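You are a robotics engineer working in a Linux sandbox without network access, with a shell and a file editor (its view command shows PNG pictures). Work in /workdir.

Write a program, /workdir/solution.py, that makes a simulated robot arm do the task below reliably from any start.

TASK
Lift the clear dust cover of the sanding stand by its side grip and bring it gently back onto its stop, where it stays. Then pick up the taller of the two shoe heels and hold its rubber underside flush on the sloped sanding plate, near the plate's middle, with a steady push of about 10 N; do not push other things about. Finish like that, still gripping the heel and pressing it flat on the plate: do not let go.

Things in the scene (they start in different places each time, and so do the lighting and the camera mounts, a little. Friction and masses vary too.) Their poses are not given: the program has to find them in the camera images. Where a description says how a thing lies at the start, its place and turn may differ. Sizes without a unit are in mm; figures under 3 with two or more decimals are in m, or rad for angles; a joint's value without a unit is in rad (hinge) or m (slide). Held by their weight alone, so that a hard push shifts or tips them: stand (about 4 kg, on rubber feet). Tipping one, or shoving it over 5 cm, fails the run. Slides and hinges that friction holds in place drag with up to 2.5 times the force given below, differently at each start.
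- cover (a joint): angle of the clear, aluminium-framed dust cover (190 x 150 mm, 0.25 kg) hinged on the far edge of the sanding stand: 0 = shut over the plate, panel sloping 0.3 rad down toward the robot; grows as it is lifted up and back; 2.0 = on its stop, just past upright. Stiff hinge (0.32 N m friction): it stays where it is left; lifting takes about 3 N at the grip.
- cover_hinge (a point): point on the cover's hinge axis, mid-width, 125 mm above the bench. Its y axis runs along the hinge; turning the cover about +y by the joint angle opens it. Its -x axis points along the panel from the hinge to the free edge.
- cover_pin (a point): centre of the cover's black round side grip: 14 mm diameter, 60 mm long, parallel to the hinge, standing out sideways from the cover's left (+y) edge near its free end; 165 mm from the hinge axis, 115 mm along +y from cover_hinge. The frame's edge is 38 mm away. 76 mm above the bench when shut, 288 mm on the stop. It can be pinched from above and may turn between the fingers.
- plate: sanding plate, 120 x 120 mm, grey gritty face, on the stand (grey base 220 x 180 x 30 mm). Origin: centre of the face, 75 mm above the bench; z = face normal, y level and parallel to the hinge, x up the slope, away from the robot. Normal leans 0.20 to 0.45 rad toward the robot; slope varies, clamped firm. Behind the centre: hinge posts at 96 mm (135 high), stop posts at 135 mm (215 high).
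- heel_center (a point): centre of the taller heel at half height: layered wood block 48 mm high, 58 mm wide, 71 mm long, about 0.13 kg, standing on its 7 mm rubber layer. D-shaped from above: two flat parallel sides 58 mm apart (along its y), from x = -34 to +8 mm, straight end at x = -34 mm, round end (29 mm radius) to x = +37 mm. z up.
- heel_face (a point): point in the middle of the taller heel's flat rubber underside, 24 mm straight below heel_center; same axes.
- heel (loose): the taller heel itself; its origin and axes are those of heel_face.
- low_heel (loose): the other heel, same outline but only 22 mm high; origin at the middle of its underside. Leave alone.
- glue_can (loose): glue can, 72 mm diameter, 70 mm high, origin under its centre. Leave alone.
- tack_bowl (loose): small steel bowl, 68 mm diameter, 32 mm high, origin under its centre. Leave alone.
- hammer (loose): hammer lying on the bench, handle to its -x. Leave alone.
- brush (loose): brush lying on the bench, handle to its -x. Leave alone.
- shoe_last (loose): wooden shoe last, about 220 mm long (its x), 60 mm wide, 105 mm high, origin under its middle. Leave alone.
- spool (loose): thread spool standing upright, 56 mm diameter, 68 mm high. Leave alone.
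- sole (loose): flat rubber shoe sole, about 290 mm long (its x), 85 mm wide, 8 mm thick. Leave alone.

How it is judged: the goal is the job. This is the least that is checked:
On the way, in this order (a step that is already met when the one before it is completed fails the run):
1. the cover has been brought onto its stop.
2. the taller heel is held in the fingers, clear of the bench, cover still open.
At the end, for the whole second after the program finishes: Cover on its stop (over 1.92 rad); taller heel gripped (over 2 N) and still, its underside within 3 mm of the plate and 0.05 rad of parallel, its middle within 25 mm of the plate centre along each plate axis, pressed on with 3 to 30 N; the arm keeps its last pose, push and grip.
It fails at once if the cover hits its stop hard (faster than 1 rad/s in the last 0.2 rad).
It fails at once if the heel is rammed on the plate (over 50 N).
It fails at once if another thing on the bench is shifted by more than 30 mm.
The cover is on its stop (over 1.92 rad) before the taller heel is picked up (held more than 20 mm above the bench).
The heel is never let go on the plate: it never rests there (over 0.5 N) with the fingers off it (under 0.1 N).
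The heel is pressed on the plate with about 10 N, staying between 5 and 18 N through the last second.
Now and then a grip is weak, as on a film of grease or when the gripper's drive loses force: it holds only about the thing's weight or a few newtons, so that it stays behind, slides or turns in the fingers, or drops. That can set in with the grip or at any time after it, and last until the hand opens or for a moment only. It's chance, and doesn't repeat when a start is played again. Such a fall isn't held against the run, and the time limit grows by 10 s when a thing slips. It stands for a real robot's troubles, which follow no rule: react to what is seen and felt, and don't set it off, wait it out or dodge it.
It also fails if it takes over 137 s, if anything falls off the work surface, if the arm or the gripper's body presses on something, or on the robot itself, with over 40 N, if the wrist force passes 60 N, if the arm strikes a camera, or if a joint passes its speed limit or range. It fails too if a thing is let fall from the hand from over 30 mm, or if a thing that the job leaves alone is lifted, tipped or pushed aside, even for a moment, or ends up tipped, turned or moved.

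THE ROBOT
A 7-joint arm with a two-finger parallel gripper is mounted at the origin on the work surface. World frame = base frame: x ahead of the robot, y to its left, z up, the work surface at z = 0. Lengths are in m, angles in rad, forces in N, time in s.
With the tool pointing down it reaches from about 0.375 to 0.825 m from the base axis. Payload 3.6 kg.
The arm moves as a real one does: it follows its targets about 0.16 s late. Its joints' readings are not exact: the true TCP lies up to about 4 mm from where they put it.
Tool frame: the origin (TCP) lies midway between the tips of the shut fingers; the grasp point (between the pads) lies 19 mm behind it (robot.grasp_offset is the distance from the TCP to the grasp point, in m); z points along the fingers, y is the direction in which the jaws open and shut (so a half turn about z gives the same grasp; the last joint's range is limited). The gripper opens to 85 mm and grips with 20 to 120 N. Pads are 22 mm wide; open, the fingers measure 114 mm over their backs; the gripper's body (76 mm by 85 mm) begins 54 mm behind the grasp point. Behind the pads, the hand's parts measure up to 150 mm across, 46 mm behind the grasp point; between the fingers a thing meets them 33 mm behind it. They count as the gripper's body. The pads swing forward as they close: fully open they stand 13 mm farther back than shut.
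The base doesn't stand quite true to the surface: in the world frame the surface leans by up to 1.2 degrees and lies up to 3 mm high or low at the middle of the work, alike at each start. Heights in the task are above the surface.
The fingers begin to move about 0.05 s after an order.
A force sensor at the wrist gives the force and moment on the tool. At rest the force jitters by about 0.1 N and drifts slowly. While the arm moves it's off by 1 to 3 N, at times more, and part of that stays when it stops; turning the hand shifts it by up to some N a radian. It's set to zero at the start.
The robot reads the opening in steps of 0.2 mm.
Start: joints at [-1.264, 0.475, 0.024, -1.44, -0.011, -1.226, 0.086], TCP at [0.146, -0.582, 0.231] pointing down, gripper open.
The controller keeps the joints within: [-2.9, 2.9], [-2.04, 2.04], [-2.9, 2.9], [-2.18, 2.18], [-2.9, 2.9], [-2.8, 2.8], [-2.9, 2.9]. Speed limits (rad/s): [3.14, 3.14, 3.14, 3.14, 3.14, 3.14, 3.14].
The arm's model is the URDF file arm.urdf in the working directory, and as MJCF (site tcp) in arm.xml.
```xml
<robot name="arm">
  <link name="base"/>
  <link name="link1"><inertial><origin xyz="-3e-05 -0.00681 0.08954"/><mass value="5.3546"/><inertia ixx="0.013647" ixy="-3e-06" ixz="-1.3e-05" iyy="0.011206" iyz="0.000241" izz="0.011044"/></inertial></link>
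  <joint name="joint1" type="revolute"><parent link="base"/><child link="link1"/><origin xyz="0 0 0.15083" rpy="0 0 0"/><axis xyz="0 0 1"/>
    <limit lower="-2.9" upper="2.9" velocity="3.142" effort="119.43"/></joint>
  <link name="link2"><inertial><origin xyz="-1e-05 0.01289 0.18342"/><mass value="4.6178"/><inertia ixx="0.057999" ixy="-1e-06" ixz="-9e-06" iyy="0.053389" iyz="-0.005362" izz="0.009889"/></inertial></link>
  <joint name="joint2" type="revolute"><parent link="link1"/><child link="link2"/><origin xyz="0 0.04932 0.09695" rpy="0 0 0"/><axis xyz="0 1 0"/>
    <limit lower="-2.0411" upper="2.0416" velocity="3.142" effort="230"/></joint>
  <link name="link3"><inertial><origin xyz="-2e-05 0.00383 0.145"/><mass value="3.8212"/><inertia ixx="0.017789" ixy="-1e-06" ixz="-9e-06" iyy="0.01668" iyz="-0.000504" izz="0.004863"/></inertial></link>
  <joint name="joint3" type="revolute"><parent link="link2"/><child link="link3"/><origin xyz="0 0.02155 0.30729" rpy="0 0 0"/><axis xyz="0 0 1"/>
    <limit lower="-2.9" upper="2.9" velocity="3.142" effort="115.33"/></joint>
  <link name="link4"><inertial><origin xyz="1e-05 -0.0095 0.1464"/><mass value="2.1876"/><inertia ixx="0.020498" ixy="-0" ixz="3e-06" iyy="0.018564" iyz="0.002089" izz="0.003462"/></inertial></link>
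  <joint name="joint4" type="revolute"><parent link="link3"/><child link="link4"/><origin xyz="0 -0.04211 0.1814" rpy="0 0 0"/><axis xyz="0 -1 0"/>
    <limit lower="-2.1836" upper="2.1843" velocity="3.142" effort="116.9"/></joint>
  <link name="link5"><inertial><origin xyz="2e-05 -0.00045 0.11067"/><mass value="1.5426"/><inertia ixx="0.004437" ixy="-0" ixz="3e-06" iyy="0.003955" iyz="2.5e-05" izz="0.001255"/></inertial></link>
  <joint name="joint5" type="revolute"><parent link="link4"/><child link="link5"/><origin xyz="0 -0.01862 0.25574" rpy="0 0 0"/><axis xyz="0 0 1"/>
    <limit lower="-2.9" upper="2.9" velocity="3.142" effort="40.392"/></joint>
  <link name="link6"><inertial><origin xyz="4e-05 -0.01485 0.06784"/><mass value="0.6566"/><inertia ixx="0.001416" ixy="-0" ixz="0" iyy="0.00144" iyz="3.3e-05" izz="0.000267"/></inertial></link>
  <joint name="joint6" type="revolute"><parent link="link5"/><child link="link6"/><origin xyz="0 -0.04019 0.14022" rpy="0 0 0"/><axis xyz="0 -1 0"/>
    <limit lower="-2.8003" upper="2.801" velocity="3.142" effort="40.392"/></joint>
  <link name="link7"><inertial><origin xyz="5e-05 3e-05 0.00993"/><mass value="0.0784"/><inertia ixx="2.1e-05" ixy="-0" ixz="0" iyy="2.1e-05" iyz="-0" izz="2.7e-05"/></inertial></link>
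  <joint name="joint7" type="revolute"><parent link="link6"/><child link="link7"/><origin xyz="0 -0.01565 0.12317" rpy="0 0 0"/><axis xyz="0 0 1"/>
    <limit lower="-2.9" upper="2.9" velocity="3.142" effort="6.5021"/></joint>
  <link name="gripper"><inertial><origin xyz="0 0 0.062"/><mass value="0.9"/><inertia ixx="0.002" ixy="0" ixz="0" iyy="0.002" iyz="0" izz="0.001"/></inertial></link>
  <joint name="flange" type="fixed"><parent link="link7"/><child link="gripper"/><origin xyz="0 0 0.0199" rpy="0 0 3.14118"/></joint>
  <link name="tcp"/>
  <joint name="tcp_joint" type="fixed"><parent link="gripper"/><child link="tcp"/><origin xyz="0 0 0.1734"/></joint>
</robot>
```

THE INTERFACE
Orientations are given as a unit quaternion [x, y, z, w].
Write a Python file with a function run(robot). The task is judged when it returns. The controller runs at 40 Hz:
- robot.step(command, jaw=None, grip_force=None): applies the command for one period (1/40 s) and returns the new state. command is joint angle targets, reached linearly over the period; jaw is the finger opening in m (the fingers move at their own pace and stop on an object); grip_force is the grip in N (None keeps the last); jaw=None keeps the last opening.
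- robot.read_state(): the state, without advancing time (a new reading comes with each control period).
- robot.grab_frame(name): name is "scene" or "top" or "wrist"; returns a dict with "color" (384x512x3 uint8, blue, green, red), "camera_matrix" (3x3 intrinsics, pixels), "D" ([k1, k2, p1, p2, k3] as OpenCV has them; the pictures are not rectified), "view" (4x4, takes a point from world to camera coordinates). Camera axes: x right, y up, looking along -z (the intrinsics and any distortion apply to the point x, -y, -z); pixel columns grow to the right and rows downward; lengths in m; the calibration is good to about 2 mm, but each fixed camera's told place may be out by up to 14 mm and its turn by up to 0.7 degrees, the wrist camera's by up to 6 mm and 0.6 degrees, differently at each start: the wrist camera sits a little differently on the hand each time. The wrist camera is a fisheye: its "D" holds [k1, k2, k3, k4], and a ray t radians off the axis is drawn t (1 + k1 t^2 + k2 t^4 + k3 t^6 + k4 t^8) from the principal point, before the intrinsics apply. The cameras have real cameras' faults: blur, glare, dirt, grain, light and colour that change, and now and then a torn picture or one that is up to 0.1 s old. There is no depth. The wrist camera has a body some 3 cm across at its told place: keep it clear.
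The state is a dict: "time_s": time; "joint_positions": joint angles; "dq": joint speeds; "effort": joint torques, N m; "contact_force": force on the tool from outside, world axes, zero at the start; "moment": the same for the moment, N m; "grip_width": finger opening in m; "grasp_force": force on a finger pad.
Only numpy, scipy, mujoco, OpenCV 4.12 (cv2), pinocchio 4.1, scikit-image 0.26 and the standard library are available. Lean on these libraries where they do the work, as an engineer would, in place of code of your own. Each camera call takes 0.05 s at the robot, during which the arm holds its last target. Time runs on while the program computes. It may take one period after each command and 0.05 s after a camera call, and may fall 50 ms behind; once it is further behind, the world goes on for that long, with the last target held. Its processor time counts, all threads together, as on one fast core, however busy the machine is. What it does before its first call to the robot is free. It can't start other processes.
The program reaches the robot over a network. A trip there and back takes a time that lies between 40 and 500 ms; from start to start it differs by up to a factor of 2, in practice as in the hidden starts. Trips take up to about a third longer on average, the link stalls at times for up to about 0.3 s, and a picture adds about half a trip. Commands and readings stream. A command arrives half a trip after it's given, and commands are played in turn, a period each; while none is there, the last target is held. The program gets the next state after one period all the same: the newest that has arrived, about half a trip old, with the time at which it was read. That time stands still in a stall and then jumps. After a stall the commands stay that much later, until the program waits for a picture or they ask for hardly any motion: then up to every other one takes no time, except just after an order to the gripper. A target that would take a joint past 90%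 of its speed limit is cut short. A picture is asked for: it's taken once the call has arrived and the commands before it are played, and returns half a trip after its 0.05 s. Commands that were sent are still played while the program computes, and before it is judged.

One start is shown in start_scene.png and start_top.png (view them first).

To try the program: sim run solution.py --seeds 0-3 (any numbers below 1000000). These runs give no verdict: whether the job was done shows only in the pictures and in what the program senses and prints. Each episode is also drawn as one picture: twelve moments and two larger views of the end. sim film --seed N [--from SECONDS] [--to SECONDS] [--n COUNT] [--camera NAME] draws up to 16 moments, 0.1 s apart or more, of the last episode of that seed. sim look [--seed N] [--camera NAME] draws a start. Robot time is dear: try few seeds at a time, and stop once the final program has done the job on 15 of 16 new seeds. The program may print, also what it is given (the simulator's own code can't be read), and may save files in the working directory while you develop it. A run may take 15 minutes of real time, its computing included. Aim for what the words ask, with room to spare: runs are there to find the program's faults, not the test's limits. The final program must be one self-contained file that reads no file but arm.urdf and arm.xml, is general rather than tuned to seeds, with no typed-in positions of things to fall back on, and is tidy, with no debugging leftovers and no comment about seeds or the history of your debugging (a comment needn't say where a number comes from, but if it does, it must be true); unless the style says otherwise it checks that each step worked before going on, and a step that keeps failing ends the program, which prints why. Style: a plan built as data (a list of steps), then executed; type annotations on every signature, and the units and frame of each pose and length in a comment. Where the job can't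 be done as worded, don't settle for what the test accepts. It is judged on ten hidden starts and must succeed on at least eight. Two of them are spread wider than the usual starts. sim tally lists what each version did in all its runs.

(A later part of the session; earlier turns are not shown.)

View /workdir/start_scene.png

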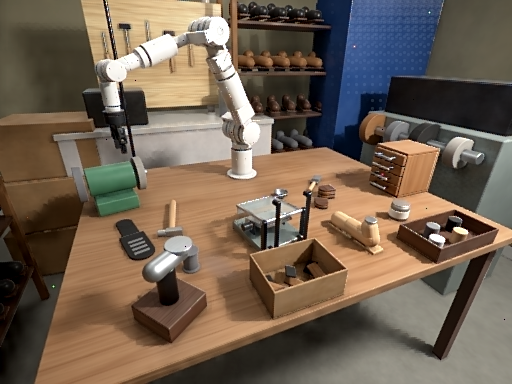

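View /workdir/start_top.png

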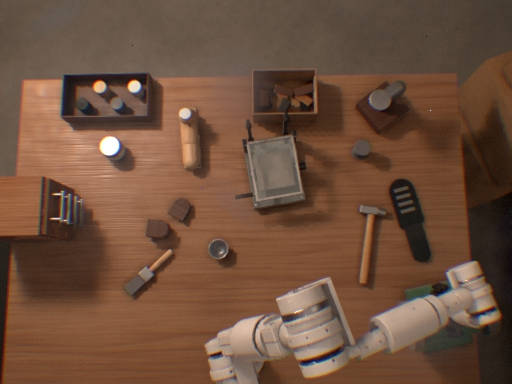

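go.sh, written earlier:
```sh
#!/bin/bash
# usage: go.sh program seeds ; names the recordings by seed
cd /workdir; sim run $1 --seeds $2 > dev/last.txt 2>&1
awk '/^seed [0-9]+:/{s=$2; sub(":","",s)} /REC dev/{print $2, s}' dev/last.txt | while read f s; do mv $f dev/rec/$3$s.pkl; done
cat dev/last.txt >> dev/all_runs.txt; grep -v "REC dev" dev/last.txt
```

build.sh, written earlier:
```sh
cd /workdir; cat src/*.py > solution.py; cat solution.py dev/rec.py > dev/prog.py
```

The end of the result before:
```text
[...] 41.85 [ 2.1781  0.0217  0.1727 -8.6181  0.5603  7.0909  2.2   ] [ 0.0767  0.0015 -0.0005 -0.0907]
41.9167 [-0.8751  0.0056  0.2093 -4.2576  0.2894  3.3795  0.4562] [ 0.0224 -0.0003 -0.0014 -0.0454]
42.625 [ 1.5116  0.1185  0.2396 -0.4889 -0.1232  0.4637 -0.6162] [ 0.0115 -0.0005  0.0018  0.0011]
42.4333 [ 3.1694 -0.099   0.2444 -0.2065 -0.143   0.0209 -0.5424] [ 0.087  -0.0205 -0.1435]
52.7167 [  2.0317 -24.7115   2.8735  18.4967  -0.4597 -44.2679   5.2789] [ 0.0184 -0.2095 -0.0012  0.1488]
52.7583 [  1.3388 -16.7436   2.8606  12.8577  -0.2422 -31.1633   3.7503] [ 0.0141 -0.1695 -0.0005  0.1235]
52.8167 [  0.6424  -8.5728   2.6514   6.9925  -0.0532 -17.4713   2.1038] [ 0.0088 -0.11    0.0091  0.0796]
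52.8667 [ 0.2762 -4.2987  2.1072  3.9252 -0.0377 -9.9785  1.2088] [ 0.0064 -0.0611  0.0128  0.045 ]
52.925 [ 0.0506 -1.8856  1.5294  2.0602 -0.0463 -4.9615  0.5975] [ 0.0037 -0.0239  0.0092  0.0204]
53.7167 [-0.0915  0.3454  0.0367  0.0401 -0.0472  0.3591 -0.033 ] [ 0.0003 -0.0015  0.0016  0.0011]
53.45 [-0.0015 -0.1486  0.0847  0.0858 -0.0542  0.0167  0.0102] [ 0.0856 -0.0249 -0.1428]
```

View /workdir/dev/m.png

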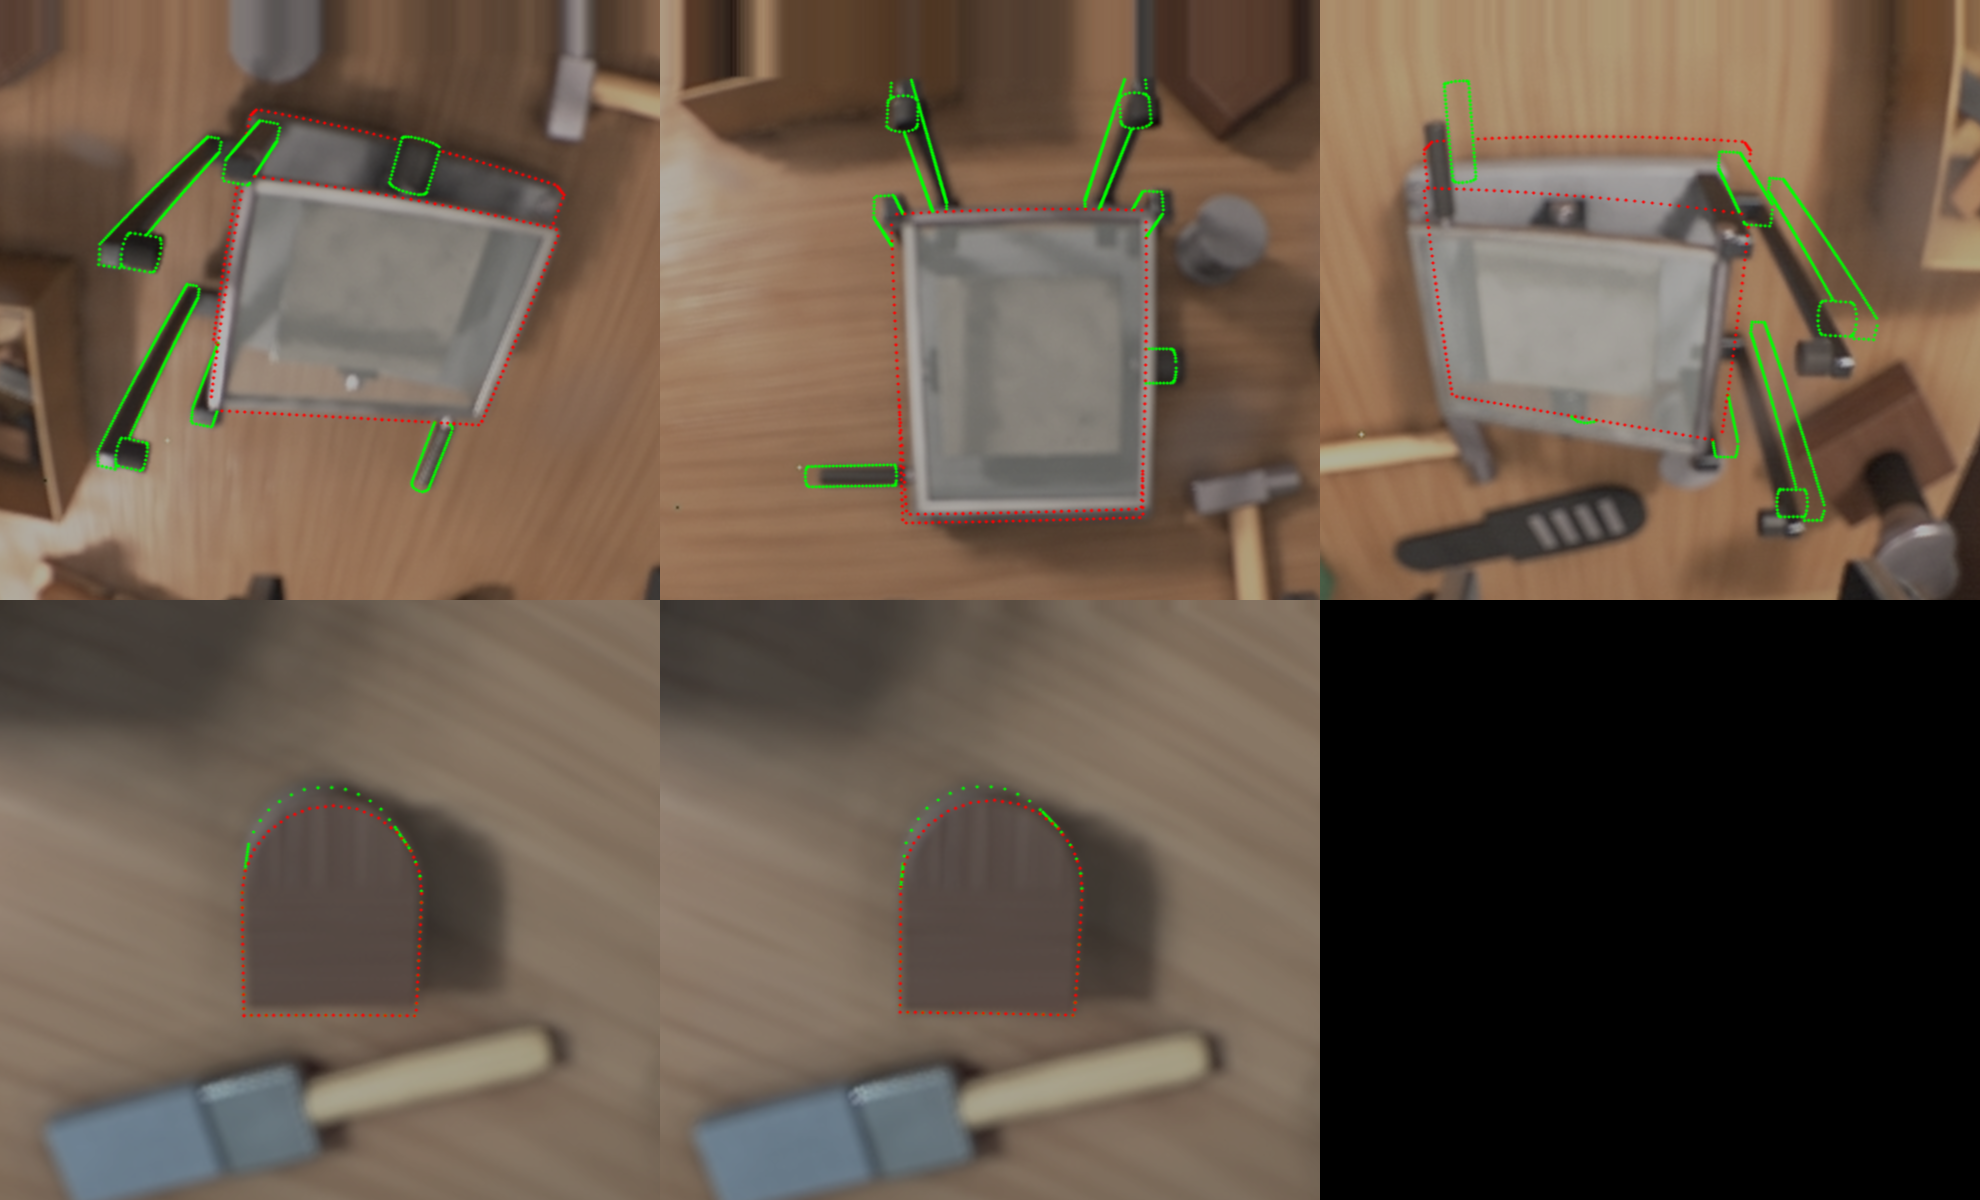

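```bash
cd /workdir && wc -l src/*.py && cat src/a_head.py src/b_vision.py
```

```bash
cd /workdir && cat src/c_find.py src/d_arm.py
```

```bash
cd /workdir && cat src/e_job.py
```

```bash
cd /workdir && cat dev/build.sh dev/go.sh dev/rec.py dev/vis.py; ls dev dev/rec; cat dev/all_runs.txt | tail -150
```

```text
  109 src/a_head.py
  328 src/b_vision.py
  170 src/c_find.py
  144 src/d_arm.py
  624 src/e_job.py
 1375 total
"""Open the sanding stand's dust cover, then press the taller heel flush on the sanding plate.

Units: m, rad, N, s throughout, unless a name or comment says px. A pose is a 4x4 matrix that takes
points from the frame it describes into its parent frame (the world unless a comment names another).

Frames:
  world  the robot's base: x ahead, y left, z up.
  tool   origin at the TCP, z along the fingers, y along the jaws' travel; the camera is on the +x side.
  stand  origin on the bench under the plate's centre, x toward the hinge, y along the hinge, z up.
  cover  origin on the hinge axis at mid-width, -x along the panel, y along the hinge.
  plate  origin at the centre of the face, z its normal, x up the slope.
  heel   origin in the middle of the underside, x toward the round end, z up.
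"""
from __future__ import annotations

from contextlib import suppress
from dataclasses import dataclass, field, replace
from itertools import pairwise, product
from operator import itemgetter
from typing import Any, Callable, Iterable, Sequence

import cv2
import mujoco
import numpy as np
from scipy.optimize import least_squares
from scipy.spatial import ConvexHull
from scipy.spatial.transform import Rotation
from skimage.feature import peak_local_max

Array = np.ndarray
Vector = Sequence[float] | np.ndarray

cv2.setNumThreads(1)

PERIOD = 1 / 40                          # s, one control period

HINGE = np.array([0.090, 0.0, 0.125])    # m, stand frame: the axis runs along the posts' front faces
PIN = np.array([-0.165, 0.115, 0.0])     # m, cover frame: centre of the side grip
PIN_DIAMETER = 0.014                     # m
SHUT_SLOPE = 0.3                         # rad, the shut panel's slope
STOP_ANGLE = 2.0                         # rad, cover on its stop
PLATE_HEIGHT = 0.075                     # m, the face's centre above the bench
SLOPE_RANGE = (0.20, 0.45)               # rad, lean of the plate's normal
HEEL_WIDTH = 0.058                       # m, across the flat sides
TALL, LOW = 0.048, 0.022                 # m, heights of the two heels


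class StepFailed(Exception):
    """A step did not have its effect; the message says why."""


class HeelLost(StepFailed):
    """The heel has left the fingers."""


# ---------------------------------------------------------------- poses

def pose(shift: Vector = (0, 0, 0), turn: Vector = (0, 0, 0)) -> Array:
    """Pose from a shift (m) and a rotation vector (rad), both in the parent frame."""
    result = np.eye(4)
    result[:3, :3] = cv2.Rodrigues(np.array(turn, float))[0]
    result[:3, 3] = shift
    return result


def apply(frame: Array, points: Vector) -> Array:
    """Points (m) given in `frame`, expressed in its parent frame."""
    return np.asarray(points) @ frame[:3, :3].T + frame[:3, 3]


def turn_between(start: Array, end: Array) -> Array:
    """Rotation vector (rad, parent frame) that turns pose `start` into pose `end`."""
    return Rotation.from_matrix(end[:3, :3] @ start[:3, :3].T).as_rotvec()


def between(start: Array, end: Array, share: float) -> Array:
    """The pose `share` (0 to 1) of the straight way from `start` to `end`."""
    result = pose(turn=share * turn_between(start, end)) @ start
    result[:3, 3] = start[:3, 3] + share * (end[:3, 3] - start[:3, 3])
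    return result


def raised(frame: Array, height: float) -> Array:
    """The pose moved straight up to at least `height` (m, parent's z)."""
    return pose((0, 0, max(0.0, height - frame[2, 3]))) @ frame


def heading(frame: Array) -> float:
    """Direction (rad, about the parent's z) of a pose's x axis."""
    return float(np.arctan2(frame[1, 0], frame[0, 0]))


def wrap(angle: float) -> float:
    """The same angle (rad) within +-pi."""
    return (angle + np.pi) % (2 * np.pi) - np.pi


def standing_on(surface: Array, x: float, y: float, yaw: float) -> Array:
    """Pose on the xy plane of `surface`, at world x, y (m) and turned by about `yaw` (rad) from world x."""
    result = surface @ pose(turn=(0, 0, yaw - heading(surface)))
    result[:3, 3] = x, y, surface[2, 3] - ((x, y) - surface[:2, 3]) @ surface[:2, 2] / surface[2, 2]
    return result


def pointing_down(position: Vector, yaw: float) -> Array:
    """Tool pose at `position` (m) with z along the parent's -z and x turned by `yaw` (rad)."""
    return pose(position, (0, 0, yaw)) @ pose(turn=(np.pi, 0, 0))


# ---------------------------------------------------------------- shapes

@dataclass
class Solid:
    """A convex part of a thing. `corners` (m) are in the frame named by `body`."""
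    body: str
    corners: Array
    dark: bool = False       # darker than whatever lies behind it
    hides: bool = True       # hides the edges behind it
    density: int = 1         # how closely its outline is sampled, and so its say in a fit; 0: not looked for
    faces: Array = field(init=False)

    def __post_init__(self) -> None:
        self.faces = np.unique(ConvexHull(self.corners).equations.round(6), axis=0)


def box(low: Vector, high: Vector) -> Array:
    """Corners (m) of the box between two opposite corners (m)."""
    return np.array(np.meshgrid(*zip(low, high))).reshape(3, -1).T


def rod(centre: Vector, axis: int, length: float, diameter: float) -> Array:
    """Rim points (m) of a cylinder along a coordinate axis."""
    angles = np.linspace(0, 2 * np.pi, 12, endpoint=False)
    rim = diameter / 2 * np.c_[np.cos(angles), np.sin(angles)]
    return np.vstack([np.insert(rim, axis, end, axis=1) for end in (-length / 2, length / 2)]) + centre


def heel_slab(bottom: float, top: float) -> Array:
    """Corners (m, heel frame) of the D outline between two heights (m)."""
    angles = np.linspace(-np.pi / 2, np.pi / 2, 13)
    radius = HEEL_WIDTH / 2
    outline = np.vstack([np.c_[0.008 + radius * np.cos(angles), radius * np.sin(angles)],
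                         [[-0.034, radius], [-0.034, -radius]]])
    return np.vstack([np.insert(outline, 2, z, axis=1) for z in (bottom, top)])


def heel_solids(height: float) -> list[Solid]:
    """A heel of the given height (m): its silhouette and the outline of its top."""
    return [Solid("heel", heel_slab(0, height), dark=True),
            Solid("heel", heel_slab(height - 1e-4, height), hides=False, density=2)]


# Sizes that the task does not give were measured in wrist pictures.
FRAME_SOLIDS = [Solid("stand", box((-0.110, -0.090, 0.006), (0.110, 0.090, 0.030))),
                Solid("stand", rod((0.0, -0.090, 0.068), 1, 0.030, 0.024), dark=True, density=2)] + [
    Solid("stand", corners * (1, side, 1), dark=True, density=2) for side in (1, -1) for corners in (
        box((0.089, 0.076, 0.030), (0.103, 0.088, 0.135)),     # hinge post
        box((0.130, 0.055, 0.010), (0.140, 0.065, 0.215)),     # stop post
        rod((0.123, 0.060, 0.206), 0, 0.014, 0.016))]          # its bumper
COVER_SOLIDS = [Solid("cover", box((-0.191, -0.078, -0.001), (0.003, 0.078, 0.005))),
                Solid("cover", box((-0.191, -0.076, -0.034), (-0.187, 0.076, 0.0)), density=0),   # front lip
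                Solid("cover", rod(PIN, 1, 0.060, PIN_DIAMETER), dark=True, density=2)]
PLATE_SOLIDS = [Solid("slab", box((-0.062, -0.062, -0.008), (0.062, 0.062, 0.0)))]


# ---------------------------------------------------------------- pictures

def colour_slopes(colour: Array) -> Array:
    """Lab gradients of a picture along its columns and its rows, scaled to about 1 for a faint edge, in light or shade."""
    lab = cv2.GaussianBlur(cv2.cvtColor(colour.astype(np.float32) / 255, cv2.COLOR_BGR2Lab), (0, 0), 1.0)
    slopes = np.stack([cv2.Sobel(lab, -1, 1, 0), cv2.Sobel(lab, -1, 0, 1)]) / 8
    grain = np.median(np.abs(slopes[:, ::4, ::4]), axis=(0, 1, 2))
    light = np.clip(cv2.blur(lab[..., 0], (15, 15)), 15, 60)[..., None]
    return (slopes / np.maximum(5 * grain, light * (0.02, 0.01, 0.01))).astype(np.float32)


def magnitude(vectors: Array) -> Array:
    """Length along the last axis."""
    return np.sqrt(np.einsum("...k,...k->...", vectors, vectors))


class Picture:
    """A camera frame with its projection and its edge images."""

    def __init__(self, frame: dict[str, Any], on_wrist: bool) -> None:
        self.on_wrist = on_wrist
        self.colour = frame["color"]
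        self.matrix = np.array(frame["camera_matrix"], float)
        self.distortion = np.array(frame["D"], float)
        # Told pose of the camera in OpenCV's axes (y down, looking along +z).
        self.told = np.linalg.inv(frame["view"]) @ np.diag([1.0, -1.0, -1.0, 1.0])
        self.slopes = colour_slopes(cv2.medianBlur(self.colour, 3))
        self.last_row = 255 if on_wrist else self.colour.shape[0] - 3   # px; the hand fills the rest

    def project(self, camera: Array, points: Array) -> Array:
        """Pixels of world points (m), for the camera at pose `camera`."""
        local = np.ascontiguousarray((points - camera[:3, 3]) @ camera[:3, :3]).reshape(-1, 1, 3)
        lens = cv2.fisheye.projectPoints if self.on_wrist else cv2.projectPoints
        return lens(local, np.zeros(3), np.zeros(3), self.matrix, self.distortion)[0][:, 0]

    def shows(self, pixels: Array) -> Array:
        """Which pixels lie in the usable part of the picture."""
        columns, rows = pixels[..., 0], pixels[..., 1]
        return (columns > 2) & (columns < self.colour.shape[1] - 3) & (rows > 2) & (rows < self.last_row)

    def contrast(self, pixels: Array, normals: Array, dark: Array) -> Array:
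        """Strength of an edge facing `normals` at `pixels` (points x tries x 2)."""
        grid = pixels.astype(np.float32)
        by_x, by_y = (cv2.remap(slope, grid, None, cv2.INTER_LINEAR) for slope in self.slopes)
        normal_x, normal_y = normals.astype(np.float32).T[:, :, None, None]
        across, along = by_x * normal_x + by_y * normal_y, by_y * normal_x - by_x * normal_y
        strength = magnitude(across)
        strength[dark[:, None] & (across[..., 0] < 0)] *= 0.3
        return np.maximum(strength - magnitude(along), 0) * self.shows(pixels)


@dataclass
class Outline:
    """Points along the model's visible silhouettes in one picture."""
    bodies: Array    # name of each point's frame
    local: Array     # m, in that frame
    world: Array     # m
    pixels: Array    # px
    normals: Array   # unit vectors in the picture, pointing out of the solid
    dark: Array


def outline(picture: Picture, camera: Array, solids: Sequence[Solid], poses: dict[str, Array],
            spacing: float = 0.005) -> Outline:
    """Sample the solids' silhouettes about every `spacing` (m) and drop what is hidden."""
    eye = camera[:3, 3]
    owners, local, world, ahead = [], [], [], []
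    for index, solid in enumerate(solids):
        frame = poses[solid.body]
        rays = (apply(frame, solid.corners) - eye) @ camera[:3, :3]
        if not solid.density or rays[:, 2].min() < 0.02:
            continue
        ring = cv2.convexHull((1e3 * rays[:, :2] / rays[:, 2:]).astype(np.float32), returnPoints=False)[:, 0]
        starts = solid.corners[ring]
        sides = np.roll(starts, -1, axis=0) - starts
        lengths = np.linalg.norm(sides, axis=1)
        ends = np.cumsum(lengths)
        arcs = np.arange(spacing / 2, ends[-1], spacing / solid.density)
        side = np.searchsorted(ends, arcs)
        tangents = sides[side] / lengths[side, None]
        points = starts[side] + tangents * (arcs - ends[side] + lengths[side])[:, None]
        owners.append(np.full(len(points), index))
        local.append(points)
        world.append(apply(frame, points))
        ahead.append(apply(frame, points + 1e-3 * tangents))
    if not owners:
        return Outline(np.empty(0, str), *np.empty((2, 0, 3)), *np.empty((2, 0, 2)), np.empty(0, bool))
    owners, local, world, ahead = (np.concatenate(part) for part in (owners, local, world, ahead))
    pixels = picture.project(camera, world)
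    tangents = picture.project(camera, ahead) - pixels
    normals = tangents[:, ::-1] * (1, -1) / (np.linalg.norm(tangents, axis=1, keepdims=True) + 1e-9)
    seen = picture.shows(pixels)
    for index, solid in enumerate(solids):
        if solid.hides:
            inverse = np.linalg.inv(poses[solid.body])
            seen &= (owners == index) | ~blocked(solid, apply(inverse, eye), apply(inverse, world))
    bodies = np.array([solid.body for solid in solids])[owners]
    dark = np.array([solid.dark for solid in solids])[owners]
    return Outline(*(part[seen] for part in (bodies, local, world, pixels, normals, dark)))


def blocked(solid: Solid, eye: Array, points: Array) -> Array:
    """Which sight lines from `eye` to `points` (m, the solid's frame) pass through the solid."""
    rates = (points - eye) @ solid.faces[:, :3].T + 1e-12
    crossings = -(solid.faces[:, :3] @ eye + solid.faces[:, 3]) / rates
    enter = np.where(rates < 0, crossings, 0).max(axis=1)
    leave = np.where(rates > 0, crossings, 1).min(axis=1)
    return leave - enter > 1e-3


# ---------------------------------------------------------------- the estimate of the scene

# Unknowns, and how far (one sigma) each may lie from zero (mount, bench) or from its first guess (the rest).
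SPREADS = {
    "mount": (0.003,) * 3 + (0.006,) * 3,   # m, rad: error of the wrist camera's told pose, camera frame
    "bench": (0.003, 0.015, 0.015),         # m, rad, rad: height mid-reach, lean about world x and y
    "stand": (0.05, 0.05, 0.3),             # m, m, rad: x, y and yaw in the world
    "cover": (0.3,),                        # rad, opening angle
    "slope": (0.1,),                        # rad, lean of the plate
    "bloom": (0.02,),                       # share by which glare makes the plate's slab look larger
    "heel": (0.05, 0.05, 0.5),              # m, m, rad: x, y and yaw in the world
}
MID_REACH = 0.6                             # m from the base axis
VIEW_SLACK = 0.001                          # rad, error of the arm's pose that differs between pictures


@dataclass
class Scene:
    """Values of the unknowns in SPREADS, and the poses that follow from them."""
    values: dict[str, Array] = field(
        default_factory=lambda: {name: np.zeros(len(spread)) for name, spread in SPREADS.items()})
    heel_on_plate: bool = False   # the heel has slipped onto the plate; else it stands on the bench

    def changed(self, **values: Vector | float) -> Scene:
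        """A copy with other values for some unknowns."""
        new = {name: np.array(value, float, ndmin=1) for name, value in values.items()}
        return replace(self, values=self.values | new)

    def bench(self) -> Array:
        """World pose whose xy plane is the bench's surface."""
        height, lean_x, lean_y = self.values["bench"]
        return pose((MID_REACH, 0, height), (lean_x, lean_y, 0))

    def poses(self) -> dict[str, Array]:
        """World pose of each body."""
        bench = self.bench()
        stand = standing_on(bench, *self.values["stand"])
        plate = stand @ pose((0, 0, PLATE_HEIGHT), (0, -self.values["slope"][0], 0))
        size = 1 + self.values["bloom"][0]
        return {"stand": stand,
                "cover": stand @ pose(HINGE, (0, self.values["cover"][0] - SHUT_SLOPE, 0)),
                "plate": plate,
                "slab": plate @ np.diag([size, size, 1, 1]),
                "heel": standing_on(plate if self.heel_on_plate else bench, *self.values["heel"])}

    def camera(self, picture: Picture) -> Array:
        """World pose of the camera that took `picture`."""
        mount = self.values["mount"]
        return picture.told @ pose(mount[:3], mount[3:]) if picture.on_wrist else picture.told


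def match_scores(scene: Scene, picture: Picture, solids: Sequence[Solid], shifts: Array,
                 spacing: float = 0.008) -> tuple[Array, int]:
    """Summed edge evidence for the solids moved by each of `shifts` (m, world x and y), and the point count."""
    camera = scene.camera(picture)
    edges = outline(picture, camera, solids, scene.poses(), spacing)
    if not len(edges.pixels):
        return np.zeros(len(shifts)), 0
    rates = np.stack([(picture.project(camera, edges.world + 0.01 * axis) - edges.pixels) / 0.01
                      for axis in np.eye(3)[:2]], axis=1)
    strength = picture.contrast(edges.pixels[:, None] + shifts @ rates, edges.normals, edges.dark)
    return (strength / (strength + 1)).sum(axis=0), len(strength)


def shift_grid(reach: float, pitch: float) -> Array:
    """Shifts (m, world x and y) within `reach` (m), `pitch` (m) apart."""
    steps = pitch * np.arange(-round(reach / pitch), round(reach / pitch) + 1)
    grid = np.stack(np.meshgrid(steps, steps), axis=-1).reshape(-1, 2)
    return grid[np.linalg.norm(grid, axis=1) <= reach + 1e-9]


NO_SHIFT = np.zeros((1, 2))


def search(guesses: Iterable[Scene], pictures: Sequence[Picture], solids: Sequence[Solid], moved: str,
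           shifts: Array) -> tuple[Scene, float]:
    """The guess, with body `moved` shifted on the bench, that the pictures support best; and its score (0 to 1)."""
    found = []
    for guess in guesses:
        sums, counts = zip(*(match_scores(guess, picture, solids, shifts) for picture in pictures))
        scores = np.sum(sums, axis=0) / (sum(counts) + 10)
        shifted = guess.values[moved] + (*shifts[scores.argmax()], 0)
        found.append((guess.changed(**{moved: shifted}), float(scores.max())))
    return max(found, key=itemgetter(1))


def nearest_edges(picture: Picture, edges: Outline, reach: float) -> tuple[Array, Array]:
    """For each outline point, the picture's edge within `reach` (px) along its normal, and a weight (0 to 1)."""
    offsets = np.arange(-reach, reach + 0.1, 0.5)
    tries = edges.pixels[:, None] + offsets[:, None] * edges.normals[:, None]
    strength = picture.contrast(tries, edges.normals, edges.dark)
    before, peak, after = strength[:, :-2], strength[:, 1:-1], strength[:, 2:]
    merit = (peak > before) * (peak >= after) * peak / (peak + 1) * np.exp(-(offsets[1:-1] / reach) ** 2)
    best = np.arange(len(merit)), merit.argmax(axis=1)
    curvature = np.minimum(before[best] - 2 * peak[best] + after[best], -1e-6)
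    offset = offsets[best[1] + 1] + np.clip(0.25 * (before[best] - after[best]) / curvature, -0.25, 0.25)
    return edges.pixels + offset[:, None] * edges.normals, (merit[best] > 0) * peak[best] / (peak[best] + 1)


def robust_solution(system: Array, known: Array, start: Array) -> Array:
    """Solve `system` @ x = `known` from `start`, discounting rows that miss by much more than 1."""
    def residuals(x: Array) -> Array:
        return system @ x - known

    def jacobian(_: Array) -> Array:
        return system.copy()

    return least_squares(residuals, start, jacobian, loss="cauchy", max_nfev=12).x


def refine(start: Scene, pictures: Sequence[Picture], solids: Sequence[Solid], free: Sequence[str],
           reaches: Sequence[float] = (6, 4, 3)) -> tuple[Scene, dict[str, float]]:
    """Fit the unknowns named in `free` to the pictures' edges, in rounds of shrinking reach (px).

    Also returns each body's support: the share of its outline that lies on a clear edge."""
    spreads = [np.array(SPREADS[name]) for name in free]
    splits = np.cumsum([len(spread) for spread in spreads])
    expected = {name: start.values[name] * (name not in ("mount", "bench")) for name in free}

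    def unpack(x: Array) -> tuple[Scene, list[Array]]:
        *parts, slack = np.split(x, splits)
        scene = start.changed(**{name: expected[name] + part * spread
                                 for name, part, spread in zip(free, parts, spreads)})
        return scene, [scene.camera(picture) @ pose(turn=(*(VIEW_SLACK * turn), 0))
                       for picture, turn in zip(pictures, slack.reshape(-1, 2))]

    def misses(x: Array) -> Array:
        scene, cameras = unpack(x)
        poses, parts = scene.poses(), []
        for index, edges, targets, members in matches:
            world = np.empty_like(edges.local)
            for body, mask in members.items():
                world[mask] = apply(poses[body], edges.local[mask])
            parts.append(((pictures[index].project(cameras[index], world) - targets) * edges.normals).sum(axis=1))
        return np.concatenate(parts)

    x = np.concatenate([(start.values[name] - expected[name]) / spread for name, spread in zip(free, spreads)]
                       + [np.zeros(2 * len(pictures))])
    for reach in reaches:
        scene, cameras = unpack(x)
        matches, weights = [], []
        for index, (picture, camera) in enumerate(zip(pictures, cameras)):
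            edges = outline(picture, camera, solids, scene.poses())
            if len(edges.pixels):
                targets, weight = nearest_edges(picture, edges, reach)
                matches.append((index, edges, targets, {body: edges.bodies == body for body in set(edges.bodies)}))
                weights.append(weight)
        if not matches:
            return start, {solid.body: 0.0 for solid in solids}
        weight = np.concatenate(weights)
        # Within a round the misses are all but linear in the unknowns.
        here, origin = misses(x), x
        rates = np.stack([(misses(x + 1e-3 * axis) - here) / 1e-3 for axis in np.eye(len(x))], axis=1)
        scale = weight * 4 / reach
        x = robust_solution(np.vstack([rates * scale[:, None], np.eye(len(x))]),
                            np.r_[(rates @ origin - here) * scale, np.zeros(len(x))], x)
    agreement = np.minimum(weight / 0.5, 1) * np.exp(-((here + rates @ (x - origin)) / 1.2) ** 2)
    bodies = np.concatenate([edges.bodies for _, edges, _, _ in matches])
    return unpack(x)[0], {body: float(agreement[bodies == body].sum() / max((bodies == body).sum(), 10))
                          for body in {solid.body for solid in solids}}
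```

```text
# ---------------------------------------------------------------- finding things on the bench

class BenchMap:
    """A picture laid out on a square grid parallel to the bench; rows run along world x, columns along world y."""

    def __init__(self, scene: Scene, picture: Picture, centre: Vector, half_side: float, pitch: float,
                 height: float) -> None:
        """`centre` is world x, y; `height` is above the bench; all lengths in m."""
        self.pitch = pitch
        cells = 4 * round(half_side / pitch / 2)
        steps = pitch * (np.arange(cells) - (cells - 1) / 2)
        self.xy = np.stack(np.meshgrid(steps, steps, indexing="ij"), axis=-1) + centre
        nodes = cv2.resize(self.xy - centre, None, fx=0.25, fy=0.25, interpolation=cv2.INTER_AREA)
        points = apply(standing_on(scene.bench(), *centre, 0), np.insert(nodes.reshape(-1, 2), 2, height, axis=1))
        pixels = picture.project(scene.camera(picture), points).reshape(nodes.shape).astype(np.float32)
        pixels = cv2.resize(pixels, (cells, cells))
        self.seen = picture.shows(pixels)
        self.colour = cv2.remap(cv2.GaussianBlur(picture.colour, (0, 0), 1.0), pixels, None, cv2.INTER_LINEAR,
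                                borderMode=cv2.BORDER_REPLICATE)
        blue, green, red = np.log(self.colour.astype(np.float32) + 10).transpose(2, 0, 1)
        self.brightness, self.warmth, self.yellowness = (green + red) / 2, red - blue, green - (red + blue) / 2
        self.in_reach = (np.abs(np.linalg.norm(self.xy, axis=-1) - MID_REACH) < 0.25) & (self.xy[..., 0] > 0.2)

    def dip(self, image: Array, inner: float, outer: float) -> Array:
        """How much lower each disc of radius `inner` (m) is than most of the ring of radius `outer` (m) round it."""
        disc = cv2.getStructuringElement(cv2.MORPH_ELLIPSE, (2 * round(inner / self.pitch) + 1,) * 2)
        smooth = cv2.blur(image, (3, 3))
        ring = [np.roll(smooth, [round(outer / self.pitch * part) for part in (np.cos(angle), np.sin(angle))], (0, 1))
                for angle in np.linspace(0, 2 * np.pi, 12, endpoint=False)]
        return np.sort(ring, axis=0)[2:7].mean(axis=0) - cv2.filter2D(image, -1, disc / disc.sum())

    def heel_colour(self) -> Array:
        """How much (0 to 1) each place looks like a heel: darker and redder than the bench, and not grey."""
        brown = cv2.blur(self.warmth, (9, 9)) / np.median(self.warmth[self.in_reach & self.seen])
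        darker = self.dip(self.brightness, 0.02, 0.056) / 0.2
        redder = self.dip(self.yellowness, 0.02, 0.056) / 0.04
        return (np.tanh(np.maximum(darker + 0.1, 0)) * np.tanh(np.maximum(redder + 0.1, 0))
                * np.clip((brown - 0.25) / 0.25, 0, 1) * self.seen)

    def edges(self, directions: int) -> Array:
        """Edge evidence (0 to 1) for each of `directions` normals spread over half a turn from world x."""
        slopes = colour_slopes(self.colour)
        layers = []
        for angle in np.linspace(0, np.pi, directions, endpoint=False):
            cos, sin = float(np.cos(angle)), float(np.sin(angle))
            across, along = slopes[1] * cos + slopes[0] * sin, slopes[0] * cos - slopes[1] * sin
            strength = np.maximum(magnitude(across) - magnitude(along), 0)
            layers.append(strength / (strength + 1) * self.seen)
        return np.array(layers)

    def peaks(self, score: Array, apart: float, count: int) -> list[tuple[int, int]]:
        """Cells of the highest peaks within the arm's reach, at least `apart` (m) from each other."""
        found = peak_local_max(score * self.in_reach, min_distance=round(apart / self.pitch), threshold_abs=0,
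                               num_peaks=count, exclude_border=False)
        return [tuple(cell) for cell in found]


def spot_stand(scene: Scene, top: Picture) -> tuple[Scene, float]:
    """Rough pose of the stand, a grey patch of its size with its outline, and the outline's score."""
    view = BenchMap(scene, top, (MID_REACH, 0), 0.8, 0.005, 0.09)
    greyness = cv2.GaussianBlur(view.dip(view.warmth, 0.09, 0.16), (0, 0), 4)
    guesses = [scene.changed(stand=(*view.xy[cell], yaw), cover=SHUT_SLOPE)
               for cell in view.peaks(greyness * (np.abs(view.xy[..., 1]) < 0.6), 0.1, 2)
               for yaw in np.arange(-0.8, 0.81, 0.08)]
    if not guesses:
        raise StepFailed("nothing like the stand in the top picture")
    return search(guesses, [top], FRAME_SOLIDS + COVER_SOLIDS, "stand", shift_grid(0.048, 0.004))


def heel_areas(scene: Scene, top: Picture) -> list[Array]:
    """World x, y (m) of places to survey: the densest cluster of heel-coloured spots, then spots away from it."""
    view = BenchMap(scene, top, (MID_REACH, 0), 0.8, 0.005, TALL)
    spots = view.heel_colour() ** 2 * (np.abs(np.linalg.norm(view.xy, axis=-1) - MID_REACH + 0.02) < 0.15)
    spots *= np.linalg.norm(view.xy - scene.values["stand"][:2], axis=-1) > 0.13
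    density = cv2.GaussianBlur(spots, (0, 0), 0.11 / view.pitch)
    areas: list[Array] = []
    for cell in view.peaks(density, 0.15, 1) + view.peaks(spots * density, 0.05, 8):
        if all(np.linalg.norm(view.xy[cell] - area) > 0.1 for area in areas):
            areas.append(view.xy[cell])
    return areas


def heel_guesses(scene: Scene, pictures: Sequence[Picture], centre: Vector) -> list[Scene]:
    """Places round `centre` (m, world x, y) where the pictures agree on a heel-coloured D at the taller heel's height."""
    views = [BenchMap(scene, picture, centre, 0.42, 0.003, TALL) for picture in pictures]
    witnesses = np.maximum(np.sum([view.seen for view in views], axis=0), 2).astype(np.float32)
    edges = np.sum([view.edges(8) for view in views], axis=0) / witnesses
    colour = np.sum([view.heel_colour() for view in views], axis=0) / witnesses
    ring = heel_slab(0, 0)[:15, :2]
    sides = np.roll(ring, -1, axis=0) - ring
    points, normals = zip(*[(start + share * side, np.arctan2(side[1], side[0]) + np.pi / 2)
                            for start, side in zip(ring, sides)
                            for count in [round(np.linalg.norm(side) / 0.007)]
                            for share in (np.arange(count) + 0.5) / count])
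    yaws = np.linspace(-np.pi, np.pi, 36, endpoint=False)
    scores = np.zeros((len(yaws), *colour.shape), np.float32)
    for score, yaw in zip(scores, yaws):
        cells = np.round(np.array(points) @ pose(turn=(0, 0, yaw))[:2, :2].T / views[0].pitch).astype(int)
        for cell, normal in zip(cells, normals):
            score += np.roll(edges[round((normal + yaw) / np.pi * 8) % 8], -cell, (0, 1)) / len(points)
    merit = scores.max(axis=0) + 0.25 * cv2.dilate(colour, np.ones((7, 7), np.uint8))
    return [scene.changed(heel=(*views[0].xy[cell], yaws[scores[:, cell[0], cell[1]].argmax()]))
            for cell in views[0].peaks(merit, 0.04, 5)]


def fit_heel(guess: Scene, pictures: Sequence[Picture], height: float, reach: float) -> tuple[Scene, float]:
    """Best pose within `reach` (m) of the guess for a heel of `height` (m), and its support (0 to 1)."""
    solids, fits = heel_solids(height), []
    for quarter in np.arange(4) * np.pi / 2:
        turned = [guess.changed(heel=guess.values["heel"] + (0, 0, quarter + turn))
                  for turn in (0, -0.26, 0.26, -0.52, 0.52, 0.78)]
        scene, _ = search(turned, pictures, solids, "heel", shift_grid(reach, 0.002))
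        scene, support = refine(scene, pictures, solids, ["heel"], (5, 3, 2.5))
        fits.append((scene, support["heel"]))
    return max(fits, key=itemgetter(1))


def top_busyness(scene: Scene, pictures: Sequence[Picture]) -> float:
    """Edge strength within what `scene` takes for the taller heel's top; a real one is plain wood."""
    points = apply(scene.poses()["heel"], np.insert(shift_grid(0.02, 0.002), 2, TALL, axis=1))
    strengths = []
    for picture in pictures:
        pixels = picture.project(scene.camera(picture), points)
        columns, rows = pixels[picture.shows(pixels)].round().astype(int).T
        strengths.append(np.linalg.norm(picture.slopes[:, rows, columns], axis=(0, 2)))
    return float(np.concatenate(strengths + [[0]]).mean())


def fit_cover(scene: Scene, pictures: Sequence[Picture], angles: Iterable[float]) -> Scene:
    """The scene with the one of the cover's `angles` (rad) that the pictures support best."""
    return search([scene.changed(cover=angle) for angle in angles], pictures, COVER_SOLIDS, "stand", NO_SHIFT)[0]


def fit_stand(rough: Scene, pictures: Sequence[Picture]) -> tuple[Scene, float]:
    """The stand, its cover's angle, the bench and the camera's mount, from a rough pose; and their support (0 to 1)."""
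    solids, free = FRAME_SOLIDS + COVER_SOLIDS, ("mount", "bench", "stand", "cover")
    guesses = [rough.changed(stand=rough.values["stand"] + (0, 0, turn)) for turn in np.arange(-0.12, 0.13, 0.04)]
    scene, _ = search(guesses, pictures, solids, "stand", shift_grid(0.045, 0.003))
    for reaches in ((10, 7, 5), (5, 3, 3)):
        scene, support = refine(fit_cover(scene, pictures, np.arange(0, 1.5, 0.035)), pictures, solids, free, reaches)
    return scene, min(support.values())


class Stripes:
    """The layers on the side of the gripped heel that faces the wrist camera, as a template for noticing slip."""

    def __init__(self, scene: Scene, picture: Picture) -> None:
        """From a picture in which the heel still stands where `scene` has it."""
        camera, heel = scene.camera(picture), scene.poses()["heel"]
        end = 0.034 * np.sign(apply(np.linalg.inv(heel), camera[:3, 3])[0])
        pixels = picture.project(camera, apply(heel, box((end, -0.018, 0.008), (end, 0.018, TALL))))
        (self.left, self.top), (right, bottom) = pixels.min(axis=0).astype(int), pixels.max(axis=0).astype(int)
        self.template = self.layers(picture)[self.top:bottom + 2, self.left:right]

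    @staticmethod
    def layers(picture: Picture) -> Array:
        """Colour change down the rows, evened out so that light and shade matter little."""
        slopes = cv2.blur(picture.slopes[1], (9, 1))
        return slopes / (cv2.blur(magnitude(slopes), (9, 9))[..., None] + 0.5)

    def in_place(self, picture: Picture) -> bool:
        """Whether the stripes show within 3 px of their first place, and better there than farther up or down."""
        reach, (height, width) = 30, self.template.shape[:2]
        strip = self.layers(picture)[self.top - reach:self.top + height + reach, self.left:self.left + width]
        scores = cv2.matchTemplate(strip, self.template, cv2.TM_CCOEFF_NORMED)[:, 0]
        near = np.abs(np.arange(len(scores)) - reach) <= 3
        print('  stripes', scores.argmax() - reach, scores[near].max().round(2), scores[~near].max().round(2))
        return bool(scores[near].max() > max(0.25, scores[~near].max() + 0.03))


# ---------------------------------------------------------------- the arm

JOINT_LIMITS = np.array([2.9, 2.04, 2.9, 2.18, 2.9, 2.8, 2.9])        # rad, either way
JOINT_SPEEDS = np.array([0.9, 0.9, 0.9, 0.9, 1.3, 1.3, 1.9])          # rad/s, peak in free moves
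POSTURE = np.array([0.0, 0.45, 0.0, -1.45, 0.0, -1.2, 0.0])           # rad, elbow up and tool down


class Kinematics:
    """Forward and inverse kinematics of the TCP."""

    def __init__(self) -> None:
        self.model = mujoco.MjModel.from_xml_path("arm.xml")
        self.data = mujoco.MjData(self.model)

    def forward(self, joints: Array) -> Array:
        """Tool pose at the joint angles (rad)."""
        self.data.qpos[:] = joints
        mujoco.mj_kinematics(self.model, self.data)
        tool = np.eye(4)
        tool[:3, :3], tool[:3, 3] = self.data.site_xmat[0].reshape(3, 3), self.data.site_xpos[0]
        return tool

    def follow(self, tool: Array, joints: Array, rounds: int = 6, elbow_pull: float = 0.0) -> Array | None:
        """Joint angles (rad) near `joints` that give the tool pose, or None if there are none within the limits."""
        jacobian = np.zeros((6, 7))
        for _ in range(rounds):
            now = self.forward(joints)
            error = np.r_[tool[:3, 3] - now[:3, 3], turn_between(now, tool)]
            if np.abs(error).max() < 1e-6:
                break
            mujoco.mj_comPos(self.model, self.data)
            mujoco.mj_jacSite(self.model, self.data, jacobian[:3], jacobian[3:], 0)
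            drift = -elbow_pull * joints[2] * np.eye(7)[2]
            change = drift + jacobian.T @ np.linalg.solve(jacobian @ jacobian.T + 1e-5 * np.eye(6),
                                                          error - jacobian @ drift)
            joints = joints + change * min(1.0, 0.3 / np.abs(change).max())
        return joints if np.abs(error).max() < 5e-4 and (np.abs(joints) < JOINT_LIMITS - 0.015).all() else None

    def solve(self, tool: Array, margin: float = 0.06) -> Array | None:
        """Elbow-up joint angles (rad) for the tool pose, `margin` (rad) inside the limits, or None."""
        bearing = np.arctan2(tool[1, 3], tool[0, 3])
        guess = POSTURE + (bearing, 0, 0, 0, 0, 0, wrap(bearing - heading(tool)))
        joints = self.follow(tool, guess, rounds=40, elbow_pull=0.3)
        usable = joints is not None and (np.abs(joints) < JOINT_LIMITS - margin).all() and joints[3] < -0.35
        return joints if usable else None


def eased(seconds: float) -> Array:
    """Progress (0 to 1) at each control period of a minimum-jerk move."""
    phase = np.linspace(0, 1, max(2, round(seconds / PERIOD)) + 1)[1:]
    return phase ** 3 * (10 - 15 * phase + 6 * phase ** 2)


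class Arm:
    """Streams targets to the robot and keeps its readings."""

    def __init__(self, robot: Any) -> None:
        self.robot = robot
        self.kinematics = Kinematics()
        self.readings = [robot.read_state()]
        self.joints = np.array(self.state["joint_positions"])   # rad, last target
        self.target = self.kinematics.forward(self.joints)      # tool pose, last target
        self.watch: Callable[[Arm], None] | None = None         # called each period; may raise StepFailed

    @property
    def state(self) -> dict[str, Any]:
        return self.readings[-1]

    def wrench(self, periods: int) -> Array:
        """Force (N) and moment (N m) on the tool, world axes, averaged over the last `periods`."""
        return np.mean([np.r_[state["contact_force"], state["moment"]] for state in self.readings[-periods:]], axis=0)

    def tool(self) -> Array:
        """Tool pose by the newest joint readings."""
        return self.kinematics.forward(self.state["joint_positions"])

    def send(self, joints: Array, jaw: float | None = None, grip_force: float | None = None) -> None:
        """One period toward the joint angles (rad); `jaw` in m, `grip_force` in N."""
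        self.joints, self.target = joints, self.kinematics.forward(joints)
        self.readings.append(self.robot.step(joints, jaw=jaw, grip_force=grip_force))
        if self.watch:
            self.watch(self)

    def track(self, tool: Array) -> None:
        """One period toward a nearby tool pose."""
        joints = self.kinematics.follow(tool, self.joints)
        if joints is None:
            raise StepFailed("the path leaves the arm's reach")
        self.send(joints)

    def wait(self, seconds: float) -> None:
        for _ in range(round(seconds / PERIOD)):
            self.send(self.joints)

    def settle(self, tolerance: float = 0.003, patience: float = 2.0) -> None:
        """Wait, `patience` (s) at most, until the joints rest within `tolerance` (rad) of their targets."""
        for _ in range(round(patience / PERIOD)):
            self.send(self.joints)
            if (np.abs(self.state["joint_positions"] - self.joints).max() < tolerance
                    and np.abs(self.state["dq"]).max() < 10 * tolerance):
                return

    def swing(self, end: Array) -> None:
        """Move through free space to the joint angles `end` (rad), straight in joint space."""
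        start = self.joints
        travel = (np.abs(end - start) / JOINT_SPEEDS).max()
        for share in eased(max(1.875 * travel, 1.9 * np.sqrt(travel), 0.3)):
            self.send(start + share * (end - start))

    def glide(self, tool: Array, speed: float = 0.25) -> None:
        """Move to a tool pose in a straight line, at `speed` (m/s) at most."""
        start = self.target
        length, turn = np.linalg.norm(tool[:3, 3] - start[:3, 3]), np.linalg.norm(turn_between(start, tool))
        if length > 1e-4 or turn > 1e-3:
            for share in eased(max(1.875 * length / speed, 1.4 * turn, 0.6)):
                self.track(between(start, tool, share))

    def open(self, width: float) -> None:
        """Open the jaws to `width` (m) and wait for them."""
        self.send(self.joints, jaw=width)
        for _ in range(round(2.5 / PERIOD)):
            if abs(self.state["grip_width"] - width) < 0.002:
                return
            self.send(self.joints)
        raise StepFailed("the jaws do not open")

    def close(self, force: float) -> float:
        """Shut the jaws with `force` (N); the opening (m) at which they stop."""
        before = self.state["grip_width"]
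        self.send(self.joints, jaw=0.0, grip_force=force)
        for _ in range(round(2.5 / PERIOD)):
            self.send(self.joints)
            earlier = self.readings[-10]
            if (self.state["grip_width"] < before - 0.002 and self.state["time_s"] > earlier["time_s"] + 0.15
                    and abs(self.state["grip_width"] - earlier["grip_width"]) < 0.0003):
                break
        return self.state["grip_width"]

    def picture(self, camera: str = "wrist") -> Picture:
        """A picture taken once the arm is at rest."""
        self.settle(0.006)
        return Picture(self.robot.grab_frame(camera), on_wrist=camera == "wrist")
```

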